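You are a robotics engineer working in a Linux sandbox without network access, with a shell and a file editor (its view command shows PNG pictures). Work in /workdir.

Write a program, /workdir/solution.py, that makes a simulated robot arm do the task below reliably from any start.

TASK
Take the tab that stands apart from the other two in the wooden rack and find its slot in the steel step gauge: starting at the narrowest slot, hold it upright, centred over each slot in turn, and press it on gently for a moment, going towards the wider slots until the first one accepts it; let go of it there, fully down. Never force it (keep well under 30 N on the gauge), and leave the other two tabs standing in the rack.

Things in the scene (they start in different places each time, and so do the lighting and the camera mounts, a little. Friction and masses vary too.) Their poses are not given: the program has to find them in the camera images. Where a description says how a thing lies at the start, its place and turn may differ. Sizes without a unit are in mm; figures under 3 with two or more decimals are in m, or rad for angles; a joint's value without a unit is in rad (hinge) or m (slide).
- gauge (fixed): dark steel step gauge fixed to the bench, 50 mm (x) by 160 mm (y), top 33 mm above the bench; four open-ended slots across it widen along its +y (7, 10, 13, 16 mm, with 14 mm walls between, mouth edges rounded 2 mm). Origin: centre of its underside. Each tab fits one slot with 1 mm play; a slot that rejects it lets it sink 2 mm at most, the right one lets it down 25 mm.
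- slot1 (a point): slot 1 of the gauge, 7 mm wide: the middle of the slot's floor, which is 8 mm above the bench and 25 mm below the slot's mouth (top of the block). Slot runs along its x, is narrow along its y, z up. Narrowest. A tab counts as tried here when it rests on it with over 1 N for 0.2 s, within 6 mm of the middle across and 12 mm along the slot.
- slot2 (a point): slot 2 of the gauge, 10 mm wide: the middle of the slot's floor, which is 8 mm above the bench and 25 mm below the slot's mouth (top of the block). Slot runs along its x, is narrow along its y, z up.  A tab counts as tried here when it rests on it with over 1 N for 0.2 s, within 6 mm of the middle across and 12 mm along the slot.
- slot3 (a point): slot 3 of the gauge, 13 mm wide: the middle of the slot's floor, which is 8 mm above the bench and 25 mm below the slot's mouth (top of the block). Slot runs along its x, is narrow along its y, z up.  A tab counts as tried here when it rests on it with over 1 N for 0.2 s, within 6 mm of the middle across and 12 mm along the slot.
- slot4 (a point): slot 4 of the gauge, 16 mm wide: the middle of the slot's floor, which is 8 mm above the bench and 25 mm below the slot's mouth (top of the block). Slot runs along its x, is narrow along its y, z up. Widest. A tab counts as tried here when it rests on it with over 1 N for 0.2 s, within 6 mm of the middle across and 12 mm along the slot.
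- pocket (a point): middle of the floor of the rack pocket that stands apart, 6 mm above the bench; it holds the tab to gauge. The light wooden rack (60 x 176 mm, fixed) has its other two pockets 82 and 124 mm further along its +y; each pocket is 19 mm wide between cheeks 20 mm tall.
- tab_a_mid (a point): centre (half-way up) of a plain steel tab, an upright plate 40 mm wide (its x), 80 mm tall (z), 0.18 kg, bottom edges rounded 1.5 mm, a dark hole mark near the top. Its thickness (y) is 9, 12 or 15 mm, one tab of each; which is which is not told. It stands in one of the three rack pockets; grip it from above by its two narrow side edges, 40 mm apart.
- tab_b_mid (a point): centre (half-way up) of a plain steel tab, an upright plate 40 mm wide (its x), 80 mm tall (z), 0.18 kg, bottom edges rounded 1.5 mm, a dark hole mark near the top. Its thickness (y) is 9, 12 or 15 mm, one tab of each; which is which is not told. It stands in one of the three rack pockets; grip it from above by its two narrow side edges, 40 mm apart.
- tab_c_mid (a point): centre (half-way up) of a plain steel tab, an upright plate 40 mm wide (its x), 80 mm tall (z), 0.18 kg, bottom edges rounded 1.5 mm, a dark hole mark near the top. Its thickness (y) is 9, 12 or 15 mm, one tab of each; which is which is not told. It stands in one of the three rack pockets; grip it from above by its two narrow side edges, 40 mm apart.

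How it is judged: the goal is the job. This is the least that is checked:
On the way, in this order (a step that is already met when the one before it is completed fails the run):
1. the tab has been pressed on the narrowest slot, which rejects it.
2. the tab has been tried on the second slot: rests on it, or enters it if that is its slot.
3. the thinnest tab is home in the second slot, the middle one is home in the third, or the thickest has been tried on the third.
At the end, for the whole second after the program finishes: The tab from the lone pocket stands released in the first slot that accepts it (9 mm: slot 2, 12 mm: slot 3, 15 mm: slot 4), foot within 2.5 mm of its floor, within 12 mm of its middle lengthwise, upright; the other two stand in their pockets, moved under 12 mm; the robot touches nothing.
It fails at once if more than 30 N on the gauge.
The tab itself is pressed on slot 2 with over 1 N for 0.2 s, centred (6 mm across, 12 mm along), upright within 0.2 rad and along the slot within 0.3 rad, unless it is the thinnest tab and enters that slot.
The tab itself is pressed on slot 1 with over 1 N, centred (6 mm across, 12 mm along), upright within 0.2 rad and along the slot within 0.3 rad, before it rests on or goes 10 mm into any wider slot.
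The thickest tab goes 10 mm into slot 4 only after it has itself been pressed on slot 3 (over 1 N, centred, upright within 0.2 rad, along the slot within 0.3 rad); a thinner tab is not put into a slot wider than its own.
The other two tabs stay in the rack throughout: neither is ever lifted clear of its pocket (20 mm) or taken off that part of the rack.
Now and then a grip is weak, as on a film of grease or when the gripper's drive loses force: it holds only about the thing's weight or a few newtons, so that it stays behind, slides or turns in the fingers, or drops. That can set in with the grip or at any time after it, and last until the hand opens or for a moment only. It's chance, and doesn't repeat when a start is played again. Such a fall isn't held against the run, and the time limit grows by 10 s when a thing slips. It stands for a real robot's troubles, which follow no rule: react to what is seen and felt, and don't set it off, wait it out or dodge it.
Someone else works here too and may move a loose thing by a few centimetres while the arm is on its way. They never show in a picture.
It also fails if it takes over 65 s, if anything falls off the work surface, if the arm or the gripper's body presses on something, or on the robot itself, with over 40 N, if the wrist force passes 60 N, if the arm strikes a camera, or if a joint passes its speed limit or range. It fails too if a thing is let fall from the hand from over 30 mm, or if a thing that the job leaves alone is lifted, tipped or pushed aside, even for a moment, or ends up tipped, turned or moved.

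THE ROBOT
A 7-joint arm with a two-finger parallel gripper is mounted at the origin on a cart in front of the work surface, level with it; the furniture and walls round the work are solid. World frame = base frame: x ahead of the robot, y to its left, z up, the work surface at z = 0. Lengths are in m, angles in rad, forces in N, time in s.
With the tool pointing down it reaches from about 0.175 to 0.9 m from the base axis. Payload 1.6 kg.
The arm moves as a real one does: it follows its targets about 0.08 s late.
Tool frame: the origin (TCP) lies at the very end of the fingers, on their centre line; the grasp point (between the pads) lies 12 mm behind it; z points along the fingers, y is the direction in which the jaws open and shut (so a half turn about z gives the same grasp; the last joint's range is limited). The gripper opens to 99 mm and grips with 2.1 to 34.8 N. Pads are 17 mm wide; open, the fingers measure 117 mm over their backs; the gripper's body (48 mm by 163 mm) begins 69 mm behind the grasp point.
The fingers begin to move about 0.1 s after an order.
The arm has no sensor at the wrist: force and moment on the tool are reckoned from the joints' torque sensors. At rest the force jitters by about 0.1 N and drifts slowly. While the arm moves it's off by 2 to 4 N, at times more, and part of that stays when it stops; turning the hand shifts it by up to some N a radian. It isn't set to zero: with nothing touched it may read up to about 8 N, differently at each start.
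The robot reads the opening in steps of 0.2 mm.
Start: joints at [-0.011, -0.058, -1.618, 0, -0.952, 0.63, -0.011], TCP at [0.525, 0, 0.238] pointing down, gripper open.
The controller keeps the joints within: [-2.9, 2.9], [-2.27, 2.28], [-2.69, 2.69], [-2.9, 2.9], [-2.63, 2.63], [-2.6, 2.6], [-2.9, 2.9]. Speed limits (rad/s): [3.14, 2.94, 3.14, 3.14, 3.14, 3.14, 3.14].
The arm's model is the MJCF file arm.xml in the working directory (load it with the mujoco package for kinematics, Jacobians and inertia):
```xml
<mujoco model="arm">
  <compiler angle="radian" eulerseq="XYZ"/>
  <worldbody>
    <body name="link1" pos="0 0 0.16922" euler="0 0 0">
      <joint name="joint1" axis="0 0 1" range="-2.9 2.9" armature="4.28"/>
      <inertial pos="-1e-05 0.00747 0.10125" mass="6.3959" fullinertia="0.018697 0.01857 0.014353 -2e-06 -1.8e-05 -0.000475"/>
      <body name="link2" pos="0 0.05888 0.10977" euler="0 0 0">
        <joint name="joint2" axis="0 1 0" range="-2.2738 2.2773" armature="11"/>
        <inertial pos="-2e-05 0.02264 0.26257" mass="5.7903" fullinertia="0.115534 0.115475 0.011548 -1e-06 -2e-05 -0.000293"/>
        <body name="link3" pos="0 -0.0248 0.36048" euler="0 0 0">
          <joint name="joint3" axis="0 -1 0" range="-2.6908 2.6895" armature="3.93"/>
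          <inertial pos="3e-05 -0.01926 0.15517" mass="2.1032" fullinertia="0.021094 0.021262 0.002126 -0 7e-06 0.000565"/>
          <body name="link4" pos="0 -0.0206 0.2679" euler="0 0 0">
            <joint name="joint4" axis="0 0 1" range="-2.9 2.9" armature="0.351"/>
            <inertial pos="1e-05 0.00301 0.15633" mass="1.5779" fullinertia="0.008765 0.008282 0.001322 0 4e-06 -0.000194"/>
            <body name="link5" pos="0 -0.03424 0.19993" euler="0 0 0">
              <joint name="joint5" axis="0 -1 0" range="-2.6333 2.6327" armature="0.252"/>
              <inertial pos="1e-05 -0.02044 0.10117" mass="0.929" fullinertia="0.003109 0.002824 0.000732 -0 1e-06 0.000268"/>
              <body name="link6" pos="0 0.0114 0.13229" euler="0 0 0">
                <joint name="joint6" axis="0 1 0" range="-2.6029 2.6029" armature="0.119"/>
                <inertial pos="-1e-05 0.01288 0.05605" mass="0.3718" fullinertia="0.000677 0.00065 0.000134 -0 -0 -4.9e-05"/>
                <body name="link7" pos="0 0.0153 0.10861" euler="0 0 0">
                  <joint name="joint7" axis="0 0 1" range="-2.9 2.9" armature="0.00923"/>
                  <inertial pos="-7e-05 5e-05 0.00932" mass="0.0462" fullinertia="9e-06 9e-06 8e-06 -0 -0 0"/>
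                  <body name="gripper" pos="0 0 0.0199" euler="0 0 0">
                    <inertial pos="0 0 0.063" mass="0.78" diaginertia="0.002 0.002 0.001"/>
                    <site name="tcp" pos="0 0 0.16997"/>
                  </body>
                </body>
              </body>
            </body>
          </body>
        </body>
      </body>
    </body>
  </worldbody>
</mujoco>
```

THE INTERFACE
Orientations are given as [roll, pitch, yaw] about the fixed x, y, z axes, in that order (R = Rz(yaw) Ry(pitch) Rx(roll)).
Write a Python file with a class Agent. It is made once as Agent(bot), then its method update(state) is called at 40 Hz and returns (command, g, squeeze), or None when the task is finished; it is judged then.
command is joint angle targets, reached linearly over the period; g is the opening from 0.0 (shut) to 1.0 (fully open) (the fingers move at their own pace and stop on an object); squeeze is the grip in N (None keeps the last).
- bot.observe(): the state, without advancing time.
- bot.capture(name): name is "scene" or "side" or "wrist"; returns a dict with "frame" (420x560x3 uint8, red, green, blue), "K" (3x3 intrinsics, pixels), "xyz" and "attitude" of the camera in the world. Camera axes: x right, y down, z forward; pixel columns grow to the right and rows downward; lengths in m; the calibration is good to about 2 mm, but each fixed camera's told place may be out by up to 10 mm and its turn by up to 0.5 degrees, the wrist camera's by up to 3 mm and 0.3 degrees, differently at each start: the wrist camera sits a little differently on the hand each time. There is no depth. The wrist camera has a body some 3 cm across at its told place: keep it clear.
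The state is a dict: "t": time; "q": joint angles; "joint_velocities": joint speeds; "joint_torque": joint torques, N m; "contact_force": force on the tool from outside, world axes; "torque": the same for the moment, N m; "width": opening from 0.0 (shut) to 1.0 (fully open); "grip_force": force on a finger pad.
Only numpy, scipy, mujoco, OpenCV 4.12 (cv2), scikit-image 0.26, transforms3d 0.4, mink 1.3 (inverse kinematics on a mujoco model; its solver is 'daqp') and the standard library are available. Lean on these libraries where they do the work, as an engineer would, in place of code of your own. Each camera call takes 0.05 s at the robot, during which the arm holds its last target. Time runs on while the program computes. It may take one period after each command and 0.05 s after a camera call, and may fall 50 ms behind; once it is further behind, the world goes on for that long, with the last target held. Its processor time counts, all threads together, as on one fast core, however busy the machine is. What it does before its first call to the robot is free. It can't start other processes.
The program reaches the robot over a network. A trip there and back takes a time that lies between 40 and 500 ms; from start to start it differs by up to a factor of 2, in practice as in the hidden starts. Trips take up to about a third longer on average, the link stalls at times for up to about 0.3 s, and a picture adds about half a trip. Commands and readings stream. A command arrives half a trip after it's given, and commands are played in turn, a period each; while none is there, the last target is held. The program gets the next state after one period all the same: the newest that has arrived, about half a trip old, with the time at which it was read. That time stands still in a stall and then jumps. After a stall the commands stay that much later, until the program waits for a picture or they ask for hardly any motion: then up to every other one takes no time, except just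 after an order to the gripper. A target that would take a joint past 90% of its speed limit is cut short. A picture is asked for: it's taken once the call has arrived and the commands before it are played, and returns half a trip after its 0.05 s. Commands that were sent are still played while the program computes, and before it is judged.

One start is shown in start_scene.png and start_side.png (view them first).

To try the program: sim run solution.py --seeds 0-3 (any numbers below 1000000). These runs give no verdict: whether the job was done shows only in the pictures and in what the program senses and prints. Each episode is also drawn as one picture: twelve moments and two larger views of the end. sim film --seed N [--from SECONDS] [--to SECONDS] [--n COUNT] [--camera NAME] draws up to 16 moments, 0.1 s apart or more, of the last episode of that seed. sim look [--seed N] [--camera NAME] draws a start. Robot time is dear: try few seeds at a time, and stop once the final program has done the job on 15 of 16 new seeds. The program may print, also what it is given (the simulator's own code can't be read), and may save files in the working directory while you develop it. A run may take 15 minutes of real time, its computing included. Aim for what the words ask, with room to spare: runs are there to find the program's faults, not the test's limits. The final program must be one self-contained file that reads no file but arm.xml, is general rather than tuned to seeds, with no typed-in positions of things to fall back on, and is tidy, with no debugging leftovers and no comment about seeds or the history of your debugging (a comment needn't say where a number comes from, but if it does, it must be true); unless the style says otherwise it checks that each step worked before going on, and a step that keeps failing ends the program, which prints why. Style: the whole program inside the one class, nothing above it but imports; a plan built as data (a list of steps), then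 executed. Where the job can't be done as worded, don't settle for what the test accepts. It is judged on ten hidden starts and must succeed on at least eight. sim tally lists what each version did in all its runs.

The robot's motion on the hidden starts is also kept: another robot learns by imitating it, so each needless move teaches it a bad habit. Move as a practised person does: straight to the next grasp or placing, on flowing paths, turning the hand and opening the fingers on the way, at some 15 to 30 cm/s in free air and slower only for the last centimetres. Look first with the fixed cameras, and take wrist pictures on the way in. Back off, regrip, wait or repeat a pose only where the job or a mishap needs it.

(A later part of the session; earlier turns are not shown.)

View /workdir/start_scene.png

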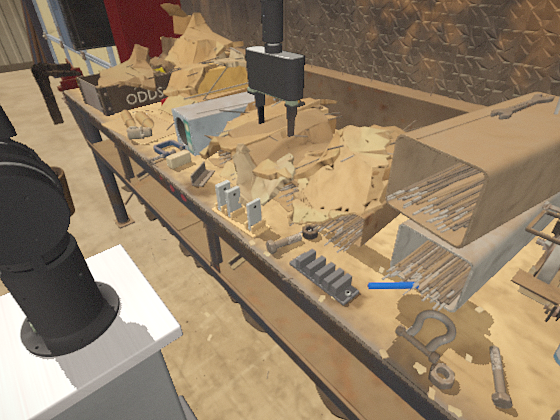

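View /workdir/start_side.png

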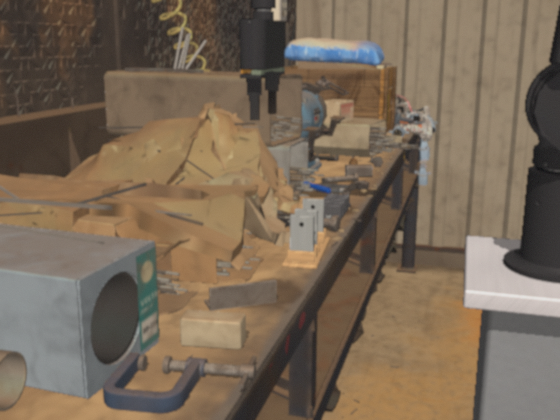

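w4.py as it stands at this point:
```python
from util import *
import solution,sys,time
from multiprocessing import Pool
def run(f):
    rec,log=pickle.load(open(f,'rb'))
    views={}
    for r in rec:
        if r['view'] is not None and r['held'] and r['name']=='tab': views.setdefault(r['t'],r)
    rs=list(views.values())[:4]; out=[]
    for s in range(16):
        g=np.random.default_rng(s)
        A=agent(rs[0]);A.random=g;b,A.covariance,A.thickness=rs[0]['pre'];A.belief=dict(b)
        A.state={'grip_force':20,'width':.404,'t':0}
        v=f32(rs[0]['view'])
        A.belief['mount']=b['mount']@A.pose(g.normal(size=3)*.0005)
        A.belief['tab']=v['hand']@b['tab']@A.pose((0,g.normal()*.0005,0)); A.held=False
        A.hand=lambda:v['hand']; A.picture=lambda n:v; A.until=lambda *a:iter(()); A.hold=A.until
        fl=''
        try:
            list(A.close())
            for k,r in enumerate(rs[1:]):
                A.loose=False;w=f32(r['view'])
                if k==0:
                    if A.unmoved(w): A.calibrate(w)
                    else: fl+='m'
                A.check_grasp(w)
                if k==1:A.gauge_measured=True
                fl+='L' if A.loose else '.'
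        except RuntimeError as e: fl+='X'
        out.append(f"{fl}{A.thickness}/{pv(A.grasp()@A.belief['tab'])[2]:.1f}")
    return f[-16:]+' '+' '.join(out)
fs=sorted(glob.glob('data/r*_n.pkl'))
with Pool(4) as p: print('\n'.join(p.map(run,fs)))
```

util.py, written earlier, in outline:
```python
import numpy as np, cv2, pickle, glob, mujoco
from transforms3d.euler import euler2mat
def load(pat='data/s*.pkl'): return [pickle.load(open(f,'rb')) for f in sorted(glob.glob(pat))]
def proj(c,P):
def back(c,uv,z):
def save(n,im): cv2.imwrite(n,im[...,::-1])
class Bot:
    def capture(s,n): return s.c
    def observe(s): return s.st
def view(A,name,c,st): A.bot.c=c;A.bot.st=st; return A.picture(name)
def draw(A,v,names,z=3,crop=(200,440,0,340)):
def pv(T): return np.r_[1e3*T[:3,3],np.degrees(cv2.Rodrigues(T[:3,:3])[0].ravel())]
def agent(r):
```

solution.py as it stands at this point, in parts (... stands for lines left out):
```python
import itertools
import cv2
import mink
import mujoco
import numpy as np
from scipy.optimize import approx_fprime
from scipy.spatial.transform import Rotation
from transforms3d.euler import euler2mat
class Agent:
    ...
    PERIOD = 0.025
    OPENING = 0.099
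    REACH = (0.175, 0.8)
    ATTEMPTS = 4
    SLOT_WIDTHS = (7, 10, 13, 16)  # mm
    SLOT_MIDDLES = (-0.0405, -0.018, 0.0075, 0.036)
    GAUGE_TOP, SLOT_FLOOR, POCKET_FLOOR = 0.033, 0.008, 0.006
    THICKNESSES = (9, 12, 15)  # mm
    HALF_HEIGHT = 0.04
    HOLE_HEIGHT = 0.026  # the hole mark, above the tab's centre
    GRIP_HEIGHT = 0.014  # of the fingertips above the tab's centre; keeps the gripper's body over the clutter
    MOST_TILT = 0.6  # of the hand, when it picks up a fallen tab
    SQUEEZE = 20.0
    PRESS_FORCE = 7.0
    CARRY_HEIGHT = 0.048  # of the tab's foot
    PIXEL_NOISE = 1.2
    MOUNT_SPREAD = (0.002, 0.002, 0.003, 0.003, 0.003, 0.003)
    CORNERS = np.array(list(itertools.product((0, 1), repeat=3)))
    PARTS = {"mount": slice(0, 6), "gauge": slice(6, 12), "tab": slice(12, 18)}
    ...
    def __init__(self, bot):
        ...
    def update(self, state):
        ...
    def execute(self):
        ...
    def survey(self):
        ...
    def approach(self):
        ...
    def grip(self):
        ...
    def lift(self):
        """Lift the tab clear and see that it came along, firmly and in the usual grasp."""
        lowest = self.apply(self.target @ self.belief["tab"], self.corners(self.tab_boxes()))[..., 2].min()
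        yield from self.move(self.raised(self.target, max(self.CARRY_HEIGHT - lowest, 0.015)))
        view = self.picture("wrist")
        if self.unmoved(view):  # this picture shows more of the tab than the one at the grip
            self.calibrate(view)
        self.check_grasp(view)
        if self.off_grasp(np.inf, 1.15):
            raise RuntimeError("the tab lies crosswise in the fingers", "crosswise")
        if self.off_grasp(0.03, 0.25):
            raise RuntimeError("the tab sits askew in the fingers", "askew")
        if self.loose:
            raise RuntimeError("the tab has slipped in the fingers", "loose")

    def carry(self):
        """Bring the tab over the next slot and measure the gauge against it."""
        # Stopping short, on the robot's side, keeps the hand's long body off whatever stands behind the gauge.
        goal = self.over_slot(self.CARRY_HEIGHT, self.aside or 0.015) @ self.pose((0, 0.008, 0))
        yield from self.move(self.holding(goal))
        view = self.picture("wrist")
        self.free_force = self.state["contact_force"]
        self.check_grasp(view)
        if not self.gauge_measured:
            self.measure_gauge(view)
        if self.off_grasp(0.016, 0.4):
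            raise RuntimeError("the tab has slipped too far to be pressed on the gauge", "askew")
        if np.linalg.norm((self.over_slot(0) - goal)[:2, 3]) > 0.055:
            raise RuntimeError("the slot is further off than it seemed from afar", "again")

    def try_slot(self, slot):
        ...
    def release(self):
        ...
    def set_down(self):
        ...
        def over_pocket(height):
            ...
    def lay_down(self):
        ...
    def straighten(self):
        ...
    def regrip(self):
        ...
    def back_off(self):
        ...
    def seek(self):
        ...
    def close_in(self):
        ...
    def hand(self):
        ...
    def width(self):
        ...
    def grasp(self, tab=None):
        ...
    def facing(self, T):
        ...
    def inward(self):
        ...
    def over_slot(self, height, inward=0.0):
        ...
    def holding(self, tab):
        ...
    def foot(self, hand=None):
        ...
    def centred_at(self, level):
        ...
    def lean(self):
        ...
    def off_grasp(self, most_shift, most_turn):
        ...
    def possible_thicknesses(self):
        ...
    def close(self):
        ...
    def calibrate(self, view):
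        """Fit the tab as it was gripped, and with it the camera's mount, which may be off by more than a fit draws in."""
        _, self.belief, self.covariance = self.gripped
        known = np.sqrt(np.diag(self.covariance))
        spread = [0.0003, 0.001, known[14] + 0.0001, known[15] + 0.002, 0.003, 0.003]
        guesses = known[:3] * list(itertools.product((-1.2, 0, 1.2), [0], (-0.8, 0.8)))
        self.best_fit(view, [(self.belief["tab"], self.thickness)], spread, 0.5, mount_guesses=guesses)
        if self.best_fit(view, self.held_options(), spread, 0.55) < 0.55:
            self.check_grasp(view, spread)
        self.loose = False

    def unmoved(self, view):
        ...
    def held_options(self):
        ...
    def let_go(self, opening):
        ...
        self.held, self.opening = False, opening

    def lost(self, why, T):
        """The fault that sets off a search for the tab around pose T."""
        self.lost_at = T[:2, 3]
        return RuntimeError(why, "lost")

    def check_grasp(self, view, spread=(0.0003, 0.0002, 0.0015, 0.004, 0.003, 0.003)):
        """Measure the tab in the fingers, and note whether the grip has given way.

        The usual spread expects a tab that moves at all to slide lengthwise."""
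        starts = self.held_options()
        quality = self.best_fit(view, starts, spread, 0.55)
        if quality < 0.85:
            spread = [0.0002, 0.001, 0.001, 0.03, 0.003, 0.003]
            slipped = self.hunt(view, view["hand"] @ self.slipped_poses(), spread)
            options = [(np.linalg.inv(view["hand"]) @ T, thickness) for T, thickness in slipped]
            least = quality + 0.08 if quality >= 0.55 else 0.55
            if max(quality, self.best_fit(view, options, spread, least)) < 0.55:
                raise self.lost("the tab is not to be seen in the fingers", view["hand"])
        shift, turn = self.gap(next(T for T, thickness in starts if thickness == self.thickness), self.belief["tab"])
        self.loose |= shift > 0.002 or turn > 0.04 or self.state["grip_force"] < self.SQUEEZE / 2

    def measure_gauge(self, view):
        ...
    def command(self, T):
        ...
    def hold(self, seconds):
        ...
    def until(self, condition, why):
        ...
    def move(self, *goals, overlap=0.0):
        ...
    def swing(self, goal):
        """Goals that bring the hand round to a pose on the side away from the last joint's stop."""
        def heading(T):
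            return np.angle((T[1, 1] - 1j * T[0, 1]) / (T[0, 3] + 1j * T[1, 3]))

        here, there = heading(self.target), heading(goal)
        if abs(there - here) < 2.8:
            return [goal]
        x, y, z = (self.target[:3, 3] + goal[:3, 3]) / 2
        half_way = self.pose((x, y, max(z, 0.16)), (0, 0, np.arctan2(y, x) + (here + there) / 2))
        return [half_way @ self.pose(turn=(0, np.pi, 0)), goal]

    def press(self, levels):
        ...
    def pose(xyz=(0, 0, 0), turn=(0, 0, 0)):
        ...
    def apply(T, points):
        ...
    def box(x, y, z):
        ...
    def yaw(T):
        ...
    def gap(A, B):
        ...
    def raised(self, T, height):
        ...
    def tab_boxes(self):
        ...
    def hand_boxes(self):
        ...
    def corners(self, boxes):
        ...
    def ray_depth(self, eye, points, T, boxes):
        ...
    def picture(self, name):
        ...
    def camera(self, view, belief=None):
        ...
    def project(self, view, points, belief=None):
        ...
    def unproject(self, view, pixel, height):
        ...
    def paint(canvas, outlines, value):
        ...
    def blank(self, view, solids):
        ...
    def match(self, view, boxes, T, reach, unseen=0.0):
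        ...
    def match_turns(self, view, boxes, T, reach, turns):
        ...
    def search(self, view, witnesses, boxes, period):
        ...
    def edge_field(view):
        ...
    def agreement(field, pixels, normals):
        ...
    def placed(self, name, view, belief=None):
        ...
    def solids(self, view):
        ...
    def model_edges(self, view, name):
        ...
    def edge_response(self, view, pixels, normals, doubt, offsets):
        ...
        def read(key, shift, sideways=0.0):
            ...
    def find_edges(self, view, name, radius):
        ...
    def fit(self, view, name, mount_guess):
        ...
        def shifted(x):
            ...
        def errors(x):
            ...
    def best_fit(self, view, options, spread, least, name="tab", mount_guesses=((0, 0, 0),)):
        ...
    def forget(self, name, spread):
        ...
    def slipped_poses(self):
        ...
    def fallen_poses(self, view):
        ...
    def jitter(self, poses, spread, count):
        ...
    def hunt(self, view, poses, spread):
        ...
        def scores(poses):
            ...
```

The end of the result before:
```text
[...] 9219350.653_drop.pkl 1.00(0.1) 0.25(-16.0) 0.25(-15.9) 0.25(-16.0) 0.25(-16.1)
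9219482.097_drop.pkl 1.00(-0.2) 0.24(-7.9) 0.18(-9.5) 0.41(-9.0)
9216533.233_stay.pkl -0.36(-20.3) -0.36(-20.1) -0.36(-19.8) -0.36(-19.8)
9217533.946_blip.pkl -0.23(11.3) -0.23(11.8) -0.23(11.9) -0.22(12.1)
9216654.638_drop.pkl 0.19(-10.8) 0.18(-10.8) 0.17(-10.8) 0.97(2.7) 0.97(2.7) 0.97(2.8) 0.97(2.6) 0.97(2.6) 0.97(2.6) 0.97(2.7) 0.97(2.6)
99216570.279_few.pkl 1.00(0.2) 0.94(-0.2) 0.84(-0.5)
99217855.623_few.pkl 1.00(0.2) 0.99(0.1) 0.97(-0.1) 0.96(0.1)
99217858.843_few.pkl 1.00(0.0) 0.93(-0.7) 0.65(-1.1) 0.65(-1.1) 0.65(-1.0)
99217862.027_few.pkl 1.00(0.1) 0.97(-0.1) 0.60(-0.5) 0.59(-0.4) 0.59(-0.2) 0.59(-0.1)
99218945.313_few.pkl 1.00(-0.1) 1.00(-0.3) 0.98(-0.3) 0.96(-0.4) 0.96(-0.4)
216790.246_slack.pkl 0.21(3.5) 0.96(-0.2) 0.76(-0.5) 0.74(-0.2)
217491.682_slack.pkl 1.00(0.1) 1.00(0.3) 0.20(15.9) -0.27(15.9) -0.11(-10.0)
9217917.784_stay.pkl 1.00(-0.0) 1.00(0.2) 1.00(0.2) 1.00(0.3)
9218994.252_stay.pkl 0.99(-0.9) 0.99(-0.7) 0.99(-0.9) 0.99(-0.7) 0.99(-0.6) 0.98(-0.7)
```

```bash
cd /workdir && python - <<'E'
s=open('solution.py').read()
old=s[s.index('    def check_grasp('):s.index("            least = quality + 0.08 if")]
new='''    def check_grasp(self, view):
        """Measure the tab in the fingers, and note whether the grip has given way."""
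        starts, still = self.held_options(), self.unmoved(view)
        quality = self.best_fit(view, starts, [0.0003, 0.0002, 0.0002 if still else 0.0015, 0.004, 0.003, 0.003], 0.55)
        if quality < 0.85:
            spread = [0.0002, 0.001, 0.001, 0.03, 0.003, 0.003]
            slipped = self.hunt(view, view["hand"] @ self.slipped_poses(), spread)
            options = [(np.linalg.inv(view["hand"]) @ T, thickness) for T, thickness in slipped]
            if still and quality >= 0.55:  # the mark lies between the pads: the tab can only have turned about it
                options = [option for option in options if self.gap(option[0], self.belief["tab"])[1] > 0.04]
'''
s=s.replace(old,new).replace("            self.check_grasp(view, spread)\n","            self.check_grasp(view)\n")
s=s.replace("Fit the tab as it was gripped, and with it the camera's mount, which may be off by more than a fit draws in.","Fit the tab as it was gripped, together with the camera's mount, from several guesses at the mount.")
open('solution.py','w').write(s)
E
awk 'length>120' solution.py; OMP_NUM_THREADS=1 python w4.py
cat > k.py <<'E'
from util import *
import solution,itertools
from multiprocessing import Pool
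def run(a):
    x,y,top,ry,ryaw,tilt=a
    A=solution.Agent(None);q=np.array([-0.011,-0.058,-1.618,0,-0.952,0.63,-0.011])
    A.state={'q':q,'contact_force':np.zeros(3),'width':.41};A.arm.update(q);A.target=A.hand()
    A.rack=A.pose((.47,ry,0),(0,0,ryaw));mx=0;ph='';lim=np.array([3.14,2.94,3.14,3.14,3.14,3.14,3.14])
    def go(g):
        nonlocal mx
        for c in g:
            mx=max(mx,(abs(c[0]-A.state['q'])/.025/lim).max());A.state['q']=c[0].copy()
    try:
        go(A.move(A.pose((x,y,.15))@A.grasp()))
        T=A.pose((x,y,.006),(0,0,top-np.pi/2))@A.pose(turn=(-tilt,0,0));goal=T@A.grasp(T)
        ph='in';go(A.move(*A.swing(goal@A.pose((0,0,-.07))),overlap=.3));go(A.move(goal));A.belief['tab']=np.linalg.inv(goal)@T
        go(A.move(A.raised(A.target,.05)));m1=mx;mx=0
        if A.off_grasp(np.inf,1.15):
            ph='lay';go(A.lay_down())
        else:
            ph='set';op=lambda h:A.holding(A.rack@A.pose((0,0,h+.04)))
            go(A.move(A.raised(A.target,.04),*A.swing(op(.07)),overlap=.3));go(A.move(op(.009)))
        ph+='back';go(A.move(A.raised(A.target,.05)));go(A.move(*A.swing(A.raised(A.rack@A.pose((0,0,.046))@A.grasp(),.052))))
        return f"{m1:.1f}/{mx:.1f}"
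    except RuntimeError as e: return 'X'+ph
tops=np.radians(np.arange(-180,180,20))
print(np.degrees(tops))
with Pool(4) as p:
  for x,y,ry,ryaw in[(.42,-.33,.034,.18),(.46,-.12,-.05,-.2),(.5,-.2,.06,0)]:
    print(*p.map(run,[(x,y,t,ry,ryaw,np.pi/2) for t in tops]))
E
OMP_NUM_THREADS=1 python k.py
```

```text
218754.562_n.pkl ...9/-0.4 ...9/-0.4 ...9/-0.4 ...9/-0.4 ...9/-0.4 ...9/-0.4 ...9/-0.4 ...9/-0.4 ...9/-0.4 ...9/-0.4 ...9/-0.4 ...9/-0.4 ...9/-0.4 ...9/-0.4 ...9/-0.4 ...9/-0.4
218756.354_n.pkl ...9/-0.4 ...9/-0.4 ...9/-0.4 ...9/-0.4 ...9/-0.4 ...9/-0.4 ...9/-0.4 ...9/-0.4 ...9/-0.4 ...9/-0.4 ...9/-0.4 ...9/-0.4 ...9/-0.4 ...9/-0.4 ...9/-0.4 ...9/-0.4
218759.429_n.pkl ...15/-0.4 ...15/-0.4 ...15/-0.4 ...15/-0.4 ...15/-0.4 ...15/-0.4 ...15/-0.4 ...15/-0.4 ...15/-0.4 ...15/-0.4 ...15/-0.4 ...15/-0.4 ...15/-0.4 ...15/-0.4 ...15/-0.4 ...15/-0.4
218762.305_n.pkl ...12/-0.4 ...12/-0.4 ...12/-0.4 ...12/-0.4 ...12/-0.4 ...12/-0.4 ...12/-0.4 ...12/-0.4 ...12/-0.4 ...12/-0.4 ...12/-0.4 ...12/-0.4 ...12/-0.4 ...12/-0.4 ...12/-0.4 ...12/-0.4
218865.453_n.pkl ...12/-0.4 ...12/-0.4 ...12/-0.4 ...12/-0.4 ...12/-0.4 ...12/-0.4 ...12/-0.4 ...12/-0.4 ...12/-0.4 ...12/-0.4 ...12/-0.4 ...12/-0.4 ...12/-0.4 ...12/-0.4 ...12/-0.4 ...12/-0.4
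218896.281_n.pkl ...9/-0.4 ...9/-0.4 ...9/-0.4 ...9/-0.4 ...9/-0.4 ...9/-0.4 ...9/-0.4 ...9/-0.4 ...9/-0.4 ...9/-0.4 ...9/-0.4 ...9/-0.4 ...9/-0.4 ...9/-0.4 ...9/-0.4 ...9/-0.4
219675.116_n.pkl ...9/-0.4 ...9/-0.4 ...9/-0.4 ...9/-0.4 ...9/-0.4 ...9/-0.4 ...9/-0.4 ...9/-0.4 ...9/-0.4 ...9/-0.4 ...9/-0.4 ...9/-0.4 ...9/-0.4 ...9/-0.4 ...9/-0.4 ...9/-0.4
219680.877_n.pkl ...15/-0.5 ...15/-0.5 ...15/-0.5 ...15/-0.5 ...15/-0.5 ...15/-0.5 ...15/-0.5 ...15/-0.5 ...15/-0.5 ...15/-0.5 ...15/-0.5 ...15/-0.5 ...15/-0.5 ...15/-0.5 ...15/-0.5 ...15/-0.5
219682.967_n.pkl ...12/-0.5 ...12/-0.5 ...12/-0.5 ...12/-0.5 ...12/-0.5 ...12/-0.5 ...12/-0.5 ...12/-0.5 ...12/-0.4 ...12/-0.5 ...12/-0.5 ...12/-0.5 ...12/-0.5 ...12/-0.5 ...12/-0.5 ...12/-0.5
[-180. -160. -140. -120. -100.  -80.  -60.  -40.  -20.    0.   20.   40.   60.   80.  100.  120.  140.  160.]
0.7/0.8 0.7/0.8 0.7/0.8 0.7/0.8 Xset Xset 0.7/0.7 0.7/0.7 0.7/0.7 0.7/0.7 0.7/0.8 0.7/0.8 0.7/0.9 0.7/0.5 0.7/0.5 0.7/0.5 Xset 0.7/0.8
0.8/1.0 0.8/1.0 0.8/1.0 0.8/1.0 0.8/1.0 0.8/0.7 0.8/0.7 0.8/0.7 0.8/0.7 0.8/0.7 0.8/0.7 0.8/0.7 0.8/0.7 0.8/0.7 0.8/0.7 0.8/0.6 0.8/0.5 0.8/3.0
0.8/0.9 0.8/0.9 0.8/0.9 0.8/0.9 Xset 0.8/0.7 0.8/0.7 0.8/0.7 0.8/0.8 0.8/0.9 0.8/0.8 0.8/0.8 0.8/0.8 0.8/0.6 0.8/0.6 0.8/0.6 0.8/0.5 2.4/1.1
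```

```bash
cd /workdir && sed -e 's/^            mx=max(mx/            tr.append(c[0].copy());mx=max(mx/' -e '/^tops=/,$d' k.py > k2.py && cat >> k2.py <<'E'
for a in [(.42,-.33,np.radians(-90),.034,.18,np.pi/2),(.42,-.33,np.radians(140),.034,.18,np.pi/2),(.46,-.12,np.radians(160),-.05,-.2,np.pi/2)]:
    tr=[];print(run(a));print(np.array(tr)[::-12][::-1][-22:])
E
python k2.py
```

```text
Xset
[[-0.61 -0.03 -1.72 -0.   -0.91  0.54 -2.02]
 [-0.67  0.   -1.7  -0.   -0.89  0.54 -2.23]
 [-0.68  0.01 -1.7   0.   -0.89  0.54 -2.24]
 [-0.68  0.01 -1.7   0.   -0.89  0.54 -2.  ]
 [-0.69  0.03 -1.68  0.   -0.88  0.55 -1.46]
 [-0.71  0.04 -1.67  0.   -0.88  0.55 -0.93]
 [-0.71  0.06 -1.66  0.   -0.88  0.56 -0.69]
 [-0.74  0.18 -1.56  0.03 -0.88  0.65 -0.43]
 [-0.82  0.39 -1.41  0.13 -0.89  0.79  0.02]
 [-0.93  0.53 -1.33  0.27 -0.88  0.86  0.41]
 [-0.97  0.57 -1.32  0.33 -0.87  0.87  0.57]
 [-0.97  0.57 -1.34  0.33 -0.87  0.86  0.57]
 [-0.94  0.58 -1.42  0.34 -0.85  0.79  0.56]
 [-0.94  0.58 -1.44  0.34 -0.85  0.77  0.56]
 [-0.94  0.53 -1.43  0.34 -0.88  0.8   0.58]
 [-0.94  0.52 -1.42  0.34 -0.9   0.81  0.59]
 [-0.94  0.48 -1.4   0.34 -0.92  0.83  0.61]
 [-0.92  0.46 -1.41  0.34 -0.94  0.83  0.71]
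 [-0.86  0.43 -1.44  0.32 -0.95  0.82  1.02]
 [-0.77  0.41 -1.47  0.32 -0.97  0.83  1.56]
 [-0.67  0.42 -1.49  0.36 -1.    0.86  2.21]
 [-0.59  0.32 -1.7   0.47 -0.59  1.24  2.85]]
Xset
[[-0.02 -0.06 -1.62 -0.   -0.95  0.63 -0.03]
 [-0.08 -0.08 -1.65 -0.   -0.96  0.61 -0.25]
 [-0.24 -0.11 -1.71 -0.   -0.96  0.58 -0.78]
 [-0.44 -0.09 -1.74 -0.   -0.94  0.55 -1.45]
 [-0.6  -0.03 -1.72 -0.   -0.91  0.54 -1.99]
 [-0.67  0.   -1.7  -0.   -0.89  0.54 -2.23]
 [-0.68  0.   -1.71 -0.   -0.89  0.54 -2.25]
 [-0.63 -0.14 -1.91 -0.07 -0.85  0.37 -2.41]
 [-0.6  -0.41 -2.29 -0.13 -0.77  0.04 -2.76]
 [-0.6   0.26 -2.02 -0.21 -2.32 -2.05 -2.85]
 [-0.59  0.29 -2.   -0.24 -2.27 -2.01 -2.82]
 [-0.56  0.35 -1.96 -0.31 -2.   -1.75 -2.72]
 [-0.58  0.33 -1.96 -0.25 -1.93 -1.67 -2.81]
 [-0.61  0.43 -1.91 -0.23 -2.44 -2.23 -2.85]
 [-0.62  0.44 -1.92 -0.23 -2.58 -2.39 -2.85]
 [-0.6   0.36 -1.9  -0.21 -2.58 -2.29 -2.85]]
0.8/3.0
[[-0.11 -0.44 -2.22 -0.19 -0.89  0.2  -2.24]
 [-0.1  -0.71 -2.51 -0.22 -0.88 -0.06 -2.66]
 [-0.13 -0.78 -2.58 -0.18 -0.88 -0.13 -2.83]
 [-0.15 -0.66 -2.58 -0.19 -0.78 -0.13 -2.82]
 [-0.16 -0.48 -2.56 -0.23 -0.62 -0.14 -2.78]
 [-0.17 -0.51 -2.56 -0.21 -0.63 -0.12 -2.8 ]
 [-0.17 -0.58 -2.51 -0.17 -0.76 -0.13 -2.85]
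 [-0.16 -0.56 -2.46 -0.17 -0.87 -0.21 -2.85]
 [-0.17 -0.42 -2.27 -0.14 -1.26 -0.54 -2.85]
 [-0.27 -0.07 -1.96  0.05 -1.79 -0.95 -2.85]
 [-0.48 -0.11 -1.94  0.31 -1.21  0.04 -2.76]
 [-0.65  0.15 -1.78  0.55 -1.28  0.25 -2.55]
 [-0.76  0.3  -1.75  0.71 -1.32  0.34 -2.38]
 [-0.8   0.34 -1.75  0.76 -1.34  0.35 -2.33]
 [-0.8   0.36 -1.75  0.76 -1.34  0.34 -2.35]
 [-0.79  0.44 -1.76  0.75 -1.3   0.31 -2.41]
 [-0.79  0.44 -1.75  0.75 -1.31  0.3  -2.4 ]
 [-0.8   0.38 -1.74  0.76 -1.36  0.31 -2.35]
 [-0.79  0.36 -1.74  0.75 -1.37  0.29 -2.34]
 [-0.61  0.15 -1.78  0.55 -1.34  0.15 -2.11]
 [-0.24  0.02 -1.77  0.13 -1.31  0.06 -1.64]
 [-0.12  0.02 -1.76  0.   -1.3   0.06 -1.49]]
```

```bash
cd /workdir && sed -i 's/if abs(there - here) < 2.8:/if abs(there - here) < 2.2:/' solution.py && OMP_NUM_THREADS=1 python k.py; . t.sh; (t few 0 406; t slack 0 400; t blip 0.1 402) | cut -c1-150
```

```text
[-180. -160. -140. -120. -100.  -80.  -60.  -40.  -20.    0.   20.   40.   60.   80.  100.  120.  140.  160.]
0.7/0.8 0.7/0.8 0.7/0.8 0.7/0.8 0.7/0.8 0.7/0.7 0.7/0.7 0.7/0.7 0.7/0.7 0.7/0.7 0.7/0.8 0.7/0.8 0.7/0.9 0.7/0.5 0.7/0.5 0.7/0.5 Xset 0.7/0.8
0.8/1.0 0.8/1.0 0.8/1.0 0.8/1.0 0.8/1.0 0.8/1.0 0.8/0.7 0.8/0.7 0.8/0.7 0.8/0.7 0.8/0.7 0.8/0.7 0.8/0.7 0.8/0.7 0.8/0.7 0.8/0.6 0.8/0.5 0.8/3.0
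0.8/0.9 0.8/0.9 0.8/0.9 0.8/0.9 0.8/0.9 0.8/0.9 0.8/0.7 0.8/0.7 0.8/0.8 0.8/0.9 0.8/0.7 0.8/0.8 0.8/0.8 0.8/0.6 0.8/0.6 0.8/0.6 0.8/0.5 2.4/1.1
seed 406: ran (37.5 s, 1.73 s of it while the program computed)
  peaks (forces smoothed over 0.04 s; joint_speed as a share of its limit): {'wrist_N': 9.9, 'joint_speed': 0.72}
  printed:
       2.6 fit tab [0.5, 0.61, 0.35]  th=12 [490.43  34.04  46.    -0.     0.01  10.58] [ 0.07  0.38 -3.86]
       3.9 fit tab [0.79, 0.8, 0.79, 0.78, 0.65, 0.64]  th=12 [ 0.03 -0.33 -0.42 -0.    0.07  0.04] [-1.32 -0.31 -4.35]
       3.9 fit tab [0.57, 0.79, 0.53]  th=12 [ 0.03 -0.37 -0.43 -0.    0.13  0.08] [-1.44 -0.39 -4.53]
       4.8 fit tab [0.74, 0.76, 0.73, 0.75, 0.66, 0.68]  th=12 [ 0.02 -0.27 -0.41  0.05  0.12  0.04] [-1.   -0.2  -3.23]
       4.8 fit tab [0.58, 0.78, 0.61]  th=12 [ 0.03 -0.29 -0.42  0.1   0.23  0.09] [-1.26 -0.33 -3.52]
       4.8 fit tab [0.63, 0.82, 0.63]  th=12 [ 0.04 -0.29 -0.44  0.13  0.3   0.13] [-1.44 -0.47 -3.75]
       4.8 fit tab [] NO th=12 [ 0.04 -0.29 -0.44  0.13  0.3   0.13] [-1.44 -0.47 -3.75]
       6.8 fit tab [0.66, 0.88, 0.7]  th=12 [ 0.08 -0.22 -0.49  0.2   0.33  0.13] [-1.58 -0.55 -3.93]
       6.8 fit gauge [0.8, 0.81]  th=12 [ 423.09 -233.56    0.02    0.      0.     -0.93] [-1.48 -0.46 -3.61]
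       6.8 fit gauge [0.6, 0.6] NO th=12 [ 423.09 -233.56    0.02    0.      0.     -0.93] [-1.48 -0.46 -3.61]
       INJECT few at 6.62
       8.3 press True 0.8s df=4.8 [ 0.52 -0.33 32.12]
       8.5 fit tab [0.9]  th=12 [ 0.23 -0.42 -0.42  0.39  0.32  0.13] [-1.54 -0.76 -3.7 ]
    The grip is weak: taking the tab afresh.
    9.2 s, try_slot: the fingers closed on nothing
       10.7 fit tab [1.0, 0.97, 0.99, 0.72, 0.74]  th=12 [ 422.78 -356.94    4.44   88.53    0.43   -1.68] [-1.54 -0.76 -3.72]
       13.8 fit tab [0.97, 0.97, 0.97, 0.99, 0.99]  th=12 [ 421.64 -358.54    3.27   -0.21 -128.51  124.94] [-1.53 -0.74 -3.67]
       15.3 fit tab [0.96, 0.96, 0.96, 0.96, 0.95, 0.96]  th=12 [  0.38  -5.34  10.29 -57.06   0.02   0.01] [-1.63 -0.74 -3.62]
       15.3 fit tab [0.95]  th=12 [  0.39  -5.22  10.52 -56.99   0.02   0.04] [-1.63 -0.74 -3.6 ]
       16.1 fit tab [0.9, 0.9, 0.9, 0.9, 0.9, 0.9]  th=12 [  0.37  -5.76   9.54 -57.09  -0.02   0.02] [-1.6  -0.78 -3.7 ]
       16.1 fit tab [0.86]  th=12 [  0.45  -5.8    9.41 -57.1   -0.04   0.05] [-1.59 -0.81 -3.73]
       16.1 fit tab [0.86]  th=12 [  0.47  -5.8    9.4  -57.11  -0.06   0.07] [-1.58 -0.83 -3.76]
    16.1 s, lift: the tab sits askew in the fingers
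       19.6 fit tab [0.85]  th=12 [  0.53  -5.93   9.35 -56.88  -0.06   0.07] [-1.59 -0.95 -3.74]
       19.6 fit tab [0.9, 0.9, 0.81, 0.79, 0.82] NO th=12 [  0.53  -5.93   9.35 -56.88  -0.06   0.07] [-1.59 -0.95 -3.74]
       21.9 press True 1.3s df=9.8 [ 62.68 309.8    6.28]
       22.1 fit tab [0.82]  th=12 [  0.54  -5.66   9.57 -56.88  -0.08   0.1 ] [-1.57 -0.94 -3.71]
       22.1 fit tab [0.78, 0.84, 0.55, 0.74, 0.67] NO th=12 [  0.54  -5.66   9.57 -56.88  -0.08   0.1 ] [-1.57 -0.94 -3.71]
       24.3 fit tab [0.78]  th=12 [489.17  35.03  45.99  -0.     0.     8.46] [-1.57 -0.96 -3.75]
       25.6 fit tab [0.81, 0.64, 0.81, 0.8, 0.66, 0.52]  th=12 [ 0.   -0.03 -0.39 -0.01  0.03  0.03] [-1.77 -1.08 -4.27]
       25.6 fit tab [0.8]  th=12 [ 0.   -0.05 -0.39 -0.02  0.05  0.06] [-1.8  -1.12 -4.34]
       26.4 fit tab [0.88, 0.87, 0.88, 0.87, 0.65, 0.64]  th=12 [ 0.01 -0.04 -0.39 -0.03  0.06  0.05] [-1.81 -1.1  -4.3 ]
       26.4 fit tab [0.87]  th=12 [ 0.01 -0.06 -0.4  -0.03  0.09  0.1 ] [-1.84 -1.15 -4.39]
       26.4 fit tab [0.88]  th=12 [ 0.   -0.06 -0.4  -0.02  0.12  0.15] [-1.84 -1.2  -4.44]
       28.3 fit tab [0.93]  th=12 [ 0.02 -0.03 -0.43  0.1   0.09  0.17] [-1.83 -1.32 -4.53]
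       29.6 press True 0.8s df=3.7 [ 0.64 -0.6  32.61]
       29.8 fit tab [0.98]  th=12 [ 0.05 -0.   -0.46  0.09  0.11  0.22] [-1.83 -1.36 -4.63]
    Slot 1 rejects the tab.
       31.4 press True 0.9s df=9.8 [ 0.66 -0.54 31.62]
       31.6 fit tab [0.94]  th=12 [ 0.03 -0.04 -0.47  0.14  0.12  0.24] [-1.84 -1.45 -4.71]
    Slot 2 rejects the tab.
       34.9 press True 2.5s df=8.4 [ 0.09 -0.27  7.76]
       35.1 fit tab [0.87]  th=12 [ 0.   -0.03 -0.49  0.13  0.15  0.27] [-1.85 -1.48 -4.75]
    Slot 3 accepts the tab.
       36.1 fit tab [0.99]  th=12 [ 423.16 -226.01   47.83    0.27    0.01   -0.78] [-1.85 -1.49 -4.77]
    Done: the 12 mm tab stands in slot 3.
seed 406 drawn, picture: /workdir/pics/film_122_406.png
1 run
seed 400: ran (45.77 s, 2.94 s of it while the program computed)
  peaks (forces smoothed over 0.04 s; joint_speed as a share of its limit): {'wrist_N': 8.8, 'joint_speed': 0.66}
  printed:
       2.6 fit tab [0.8, 0.99, 0.65]  th=12 [483.65 -19.74  46.     0.01   0.04   7.66] [ 0.   -0.02 -3.13]
       4.0 fit tab [0.7, 0.68, 0.71, 0.69, 0.67, 0.61]  th=12 [ 0.02  0.12 -0.35  0.03  0.09 -0.01] [-0.87 -0.36 -3.04]
       4.0 fit tab [0.61, 0.76, 0.59]  th=12 [ 0.01  0.12 -0.35  0.06  0.17 -0.01] [-1.02 -0.38 -3.  ]
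       4.8 fit tab [0.72, 0.72, 0.72, 0.72, 0.76, 0.72]  th=12 [ 0.01  0.17 -0.35  0.11  0.09  0.  ] [-0.55 -0.21 -2.52]
       4.8 fit tab [0.67, 0.73, 0.68]  th=12 [ 0.04  0.15 -0.36  0.17  0.18 -0.01] [-0.85 -0.33 -2.74]
       4.8 fit tab [0.67, 0.75, 0.68]  th=12 [ 0.05  0.14 -0.37  0.2   0.24 -0.02] [-1.03 -0.43 -2.88]
       4.8 fit tab [] NO th=12 [ 0.05  0.14 -0.37  0.2   0.24 -0.02] [-1.03 -0.43 -2.88]
       6.8 fit tab [0.66, 0.8, 0.64]  th=12 [ 0.08  0.13 -0.36  0.28  0.3  -0.02] [-1.14 -0.53 -2.89]
       6.8 fit tab [] NO th=12 [ 0.08  0.13 -0.36  0.28  0.3  -0.02] [-1.14 -0.53 -2.89]
       6.8 fit gauge [0.88, 0.88]  th=12 [ 481.46 -294.61    0.03    0.      0.     -3.77] [-1.   -0.52 -2.42]
       6.8 fit gauge [0.65, 0.66] NO th=12 [ 481.46 -294.61    0.03    0.      0.     -3.77] [-1.   -0.52 -2.42]
       INJECT slack at 7.78
       8.8 press False 1.2s df=3.1 [-0.05 -0.09 32.47]
       9.0 fit tab [0.21] NO th=12 [ 0.09  0.13  2.68  0.24  0.3  -0.03] [-1.   -0.52 -2.42]
       9.0 fit tab [0.38, 0.44, 0.37, 0.41, 0.44] NO th=12 [ 0.09  0.13  2.68  0.24  0.3  -0.03] [-1.   -0.52 -2.42]
    9.0 s, try_slot: the tab is not to be seen in the fingers
       10.7 fit tab [0.87, 0.82, 0.55, 0.64, 0.8]  th=12 [ 475.09 -401.52    7.59   98.69   -1.53   -0.88] [-1.   -0.53 -2.42]
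    13.0 s, close_in: the hand has met something
       14.7 fit tab [0.8, 0.76, 0.87, 0.85, 0.94]  th=12 [ 321.95 -310.38   38.65   -4.85    2.16  138.17] [-0.99 -0.53 -2.42]
       16.0 fit tab [0.03, 0.05, 0.04, 0.05, 0.08] NO th=12 [ 321.95 -310.38   38.65   -4.85    2.16  138.17] [-0.99 -0.53 -2.42]
    16.0 s, close_in: the tab is not where it seemed to be
       17.8 fit tab [0.71, 0.53, 0.49, 0.34, 0.35]  th=12 [ 460.18 -327.24   43.94   -7.7    -8.42  176.39] [-0.98 -0.53 -2.43]
       19.0 fit tab [0.53, 0.45, 0.4, 0.35, 0.39]  th=12 [ 471.97 -334.55   43.96   -5.06  -26.22  172.59] [-0.97 -0.54 -2.44]
    20.3 s, grip: the fingers closed on nothing
       22.0 fit tab [0.88, 0.78, 0.65, 0.64, 0.82]  th=12 [ 472.62 -400.37    6.78   96.     -0.19   -1.09] [-0.97 -0.53 -2.43]
       23.3 fit tab [0.89, 0.89, 0.89, 0.87, 0.88]  th=12 [ 474.09 -398.42   12.68   -0.57 -138.89  111.78] [-0.97 -0.53 -2.43]
       24.7 fit tab [0.88, 0.88, 0.87, 0.87, 0.88, 0.88]  th=12 [  0.3   -4.54  11.98 -67.98   0.03  -0.01] [-1.1  -0.5  -2.38]
       24.7 fit tab [0.88]  th=12 [  0.33  -4.5   12.03 -67.96   0.03  -0.01] [-1.11 -0.5  -2.38]
       25.6 fit tab [0.95, 0.95, 0.95, 0.95, 0.95, 0.95]  th=12 [  0.34  -4.74  11.8  -67.91   0.     0.01] [-1.09 -0.55 -2.44]
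       25.6 fit tab [0.94]  th=12 [  0.4   -4.72  11.81 -67.89  -0.     0.04] [-1.1  -0.57 -2.45]
       25.6 fit tab [0.94]  th=12 [  0.41  -4.72  11.81 -67.89  -0.     0.05] [-1.11 -0.58 -2.46]
    25.6 s, lift: the tab lies crosswise in the fingers
       30.2 fit tab [0.79, 0.73, 0.74, 0.76, 0.8]  th=12 [ 484.07  -20.64   33.16    0.16  127.38 -126.79] [-1.11 -0.58 -2.48]
       31.6 fit tab [0.46, 0.46, 0.46, 0.46, 0.46, 0.46] NO th=12 [  0.    -6.11   9.12 -55.94  -0.    -0.  ] [-1.11 -0.58 -2.48]
       31.6 fit tab [0.46] NO th=12 [  0.    -6.11   9.12 -55.94  -0.    -0.  ] [-1.11 -0.58 -2.48]
       31.6 fit tab [0.46] NO th=12 [  0.    -6.11   9.12 -55.94  -0.    -0.  ] [-1.11 -0.58 -2.48]
       31.6 fit tab [0.23, 0.2, 0.21, 0.23, 0.19] NO th=12 [  0.    -6.11   9.12 -55.94  -0.    -0.  ] [-1.11 -0.58 -2.48]
    31.6 s, grip: the tab is not to be seen in the fingers
       33.8 fit tab [0.57, 0.6, 0.7, 0.63, 0.53]  th=12 [477.79 -20.87   4.39  89.67   0.01   0.81] [-1.1  -0.58 -2.5 ]
       34.9 fit tab [0.19, 0.18, 0.18, 0.2, 0.2] NO th=12 [ 477.79  -20.87    4.39   -0.01  126.4  -127.13] [-1.1  -0.58 -2.5 ]
    34.9 s, close_in: the tab is not where it seemed to be
       36.9 fit tab [0.61, 0.0, 0.56, 0.67, 0.57]  th=12 [481.19 -21.56  19.21  86.91   1.57   0.63] [-1.09 -0.56 -2.46]
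       38.0 fit tab [0.58, 0.64, 0.49, 0.57, 0.54]  th=12 [ 483.74  -20.91   30.87    2.53 -123.7   129.99] [-1.08 -0.55 -2.44]
       39.4 fit tab [0.38, 0.38, 0.38, 0.38, 0.38, 0.38] NO th=12 [  0.    -6.44   8.54 -52.84  -0.    -0.  ] [-1.08 -0.55 -2.44]
       39.4 fit tab [0.38] NO th=12 [  0.    -6.44   8.54 -52.84  -0.    -0.  ] [-1.08 -0.55 -2.44]
       39.4 fit tab [0.36] NO th=12 [  0.    -6.44   8.54 -52.84  -0.    -0.  ] [-1.08 -0.55 -2.44]
       39.4 fit tab [0.2, 0.23, 0.2, 0.25, 0.27] NO th=12 [  0.    -6.44   8.54 -52.84  -0.    -0.  ] [-1.08 -0.55 -2.44]
    39.4 s, grip: the tab is not to be seen in the fingers
       41.6 fit tab [0.82, 0.63, 0.64, 0.57, 0.5]  th=12 [481.11 -21.05  21.75  90.46   1.78  -0.99] [-1.07 -0.54 -2.4 ]
       42.8 fit tab [0.64, 0.59, 0.64, 0.54, 0.62]  th=12 [ 483.47  -17.28   30.92    0.37 -128.05  125.94] [-1.06 -0.51 -2.36]
       44.2 fit tab [0.39, 0.39, 0.39, 0.38, 0.4, 0.39] NO th=12 [  0.    -6.13   9.54 -56.61  -0.    -0.  ] [-1.06 -0.51 -2.36]
       44.2 fit tab [0.38] NO th=12 [  0.    -6.13   9.54 -56.61  -0.    -0.  ] [-1.06 -0.51 -2.36]
       44.2 fit tab [0.29] NO th=12 [  0.    -6.13   9.54 -56.61  -0.    -0.  ] [-1.06 -0.51 -2.36]
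       44.2 fit tab [0.3, 0.26, 0.23, 0.29, 0.23] NO th=12 [  0.    -6.13   9.54 -56.61  -0.    -0.  ] [-1.06 -0.51 -2.36]
    44.2 s, grip: the tab is not to be seen in the fingers
    Giving up: the tab is not to be seen in the fingers.
seed 400 drawn, picture: /workdir/pics/film_123_400.png
1 run
seed 402: ran (27.37 s, 1.27 s of it while the program computed)
  peaks (forces smoothed over 0.04 s; joint_speed as a share of its limit): {'wrist_N': 8.07, 'joint_speed': 0.68}
  printed:
       2.6 fit tab [0.74, 0.87, 0.31]  th=12 [448.   -14.51  46.     0.05   0.03   2.02] [-0.19  0.03 -4.51]
       4.0 fit tab [0.89, 0.63, 0.9, 0.89, 0.91, 0.91]  th=12 [ 0.   -0.34 -0.41  0.03  0.05  0.05] [-0.24 -0.72 -5.9 ]
       4.0 fit tab [0.74, 0.94, 0.68]  th=12 [-0.03 -0.33 -0.41  0.06  0.09  0.08] [-0.26 -0.75 -5.86]
       4.9 fit tab [0.84, 0.65, 0.87, 0.85, 0.86, 0.85]  th=12 [-0.   -0.31 -0.4   0.14  0.08  0.  ] [-0.11 -0.67 -5.11]
       4.9 fit tab [0.71, 0.88, 0.71]  th=12 [-0.   -0.32 -0.42  0.2   0.14  0.01] [-0.26 -0.76 -5.28]
       4.9 fit tab [0.74, 0.9, 0.73]  th=12 [-0.   -0.32 -0.43  0.22  0.18  0.02] [-0.35 -0.83 -5.37]
       INJECT blip at 5.71
       7.0 fit tab [0.41, 0.35, 0.35] NO th=12 [-0.   -0.32 -0.43  0.22  0.18  0.02] [-0.35 -0.83 -5.37]
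       7.0 fit tab [0.95, 0.96, 0.94, 0.93, 0.93]  th=12 [  0.2    5.12 -15.87   8.32   0.12  -0.03] [-0.37 -0.84 -5.43]
       7.0 fit gauge [0.86, 0.88]  th=12 [ 453.48 -319.82    0.02    0.      0.     -5.93] [-0.3  -0.81 -5.11]
       7.0 fit gauge [0.58, 0.58] NO th=12 [ 453.48 -319.82    0.02    0.      0.     -5.93] [-0.3  -0.81 -5.11]
    7.0 s, carry: the tab has slipped too far to be pressed on the gauge
       9.5 fit tab [0.93]  th=12 [  0.15   5.04 -15.97   8.27   0.13  -0.05] [-0.32 -0.79 -5.11]
       11.8 press True 1.4s df=10.0 [-36.72 343.28   4.56]
       12.0 fit tab [0.89]  th=12 [  0.09   5.02 -15.84   8.24   0.17  -0.08] [-0.37 -0.77 -5.08]
       13.5 fit tab [0.9]  th=12 [448.05 -14.31  46.     0.     0.03   3.05] [-0.4  -0.8  -5.13]
       14.8 fit tab [0.94, 0.94, 0.93, 0.93, 0.73, 0.84]  th=12 [ 0.01 -0.24 -0.4   0.02  0.05 -0.  ] [-0.64 -1.27 -5.71]
       14.8 fit tab [0.93]  th=12 [-0.   -0.24 -0.4   0.05  0.09 -0.  ] [-0.73 -1.29 -5.71]
       15.6 fit tab [0.9, 0.9, 0.9, 0.9, 0.91, 0.91]  th=12 [ 0.   -0.21 -0.39  0.18  0.06 -0.01] [-0.56 -1.21 -5.31]
       15.6 fit tab [0.93]  th=12 [ 0.   -0.21 -0.4   0.25  0.11 -0.01] [-0.69 -1.28 -5.42]
       15.6 fit tab [0.93]  th=12 [ 0.   -0.21 -0.41  0.27  0.15 -0.02] [-0.78 -1.33 -5.5 ]
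       17.6 fit tab [0.94]  th=12 [-0.04 -0.19 -0.43  0.26  0.18 -0.05] [-0.85 -1.3  -5.52]
       19.1 press True 0.9s df=3.9 [ 0.48 -0.45 31.75]
       19.3 fit tab [0.96]  th=12 [-0.02 -0.27  0.66  0.27  0.19 -0.07] [-0.91 -1.36 -5.58]
    Slot 1 rejects the tab.
       21.1 press True 1.1s df=5.5 [ 0.29 -0.19 29.88]
       21.3 fit tab [0.93]  th=12 [ 0.01 -0.33  2.34  0.27  0.2  -0.08] [-0.92 -1.38 -5.57]
    Slot 2 rejects the tab.
       24.7 press True 2.6s df=4.7 [ 0.32 -0.34  7.1 ]
       24.9 fit tab [0.96]  th=12 [-0.04 -0.38  3.32  0.28  0.22 -0.09] [-0.94 -1.4  -5.56]
    Slot 3 accepts the tab.
       26.0 fit tab [0.95]  th=12 [ 454.6  -312.48   47.77    0.28   -0.04   -5.84] [-0.94 -1.41 -5.59]
    Done: the 12 mm tab stands in slot 3.
seed 402 drawn, picture: /workdir/pics/film_124_402.png
1 run
```

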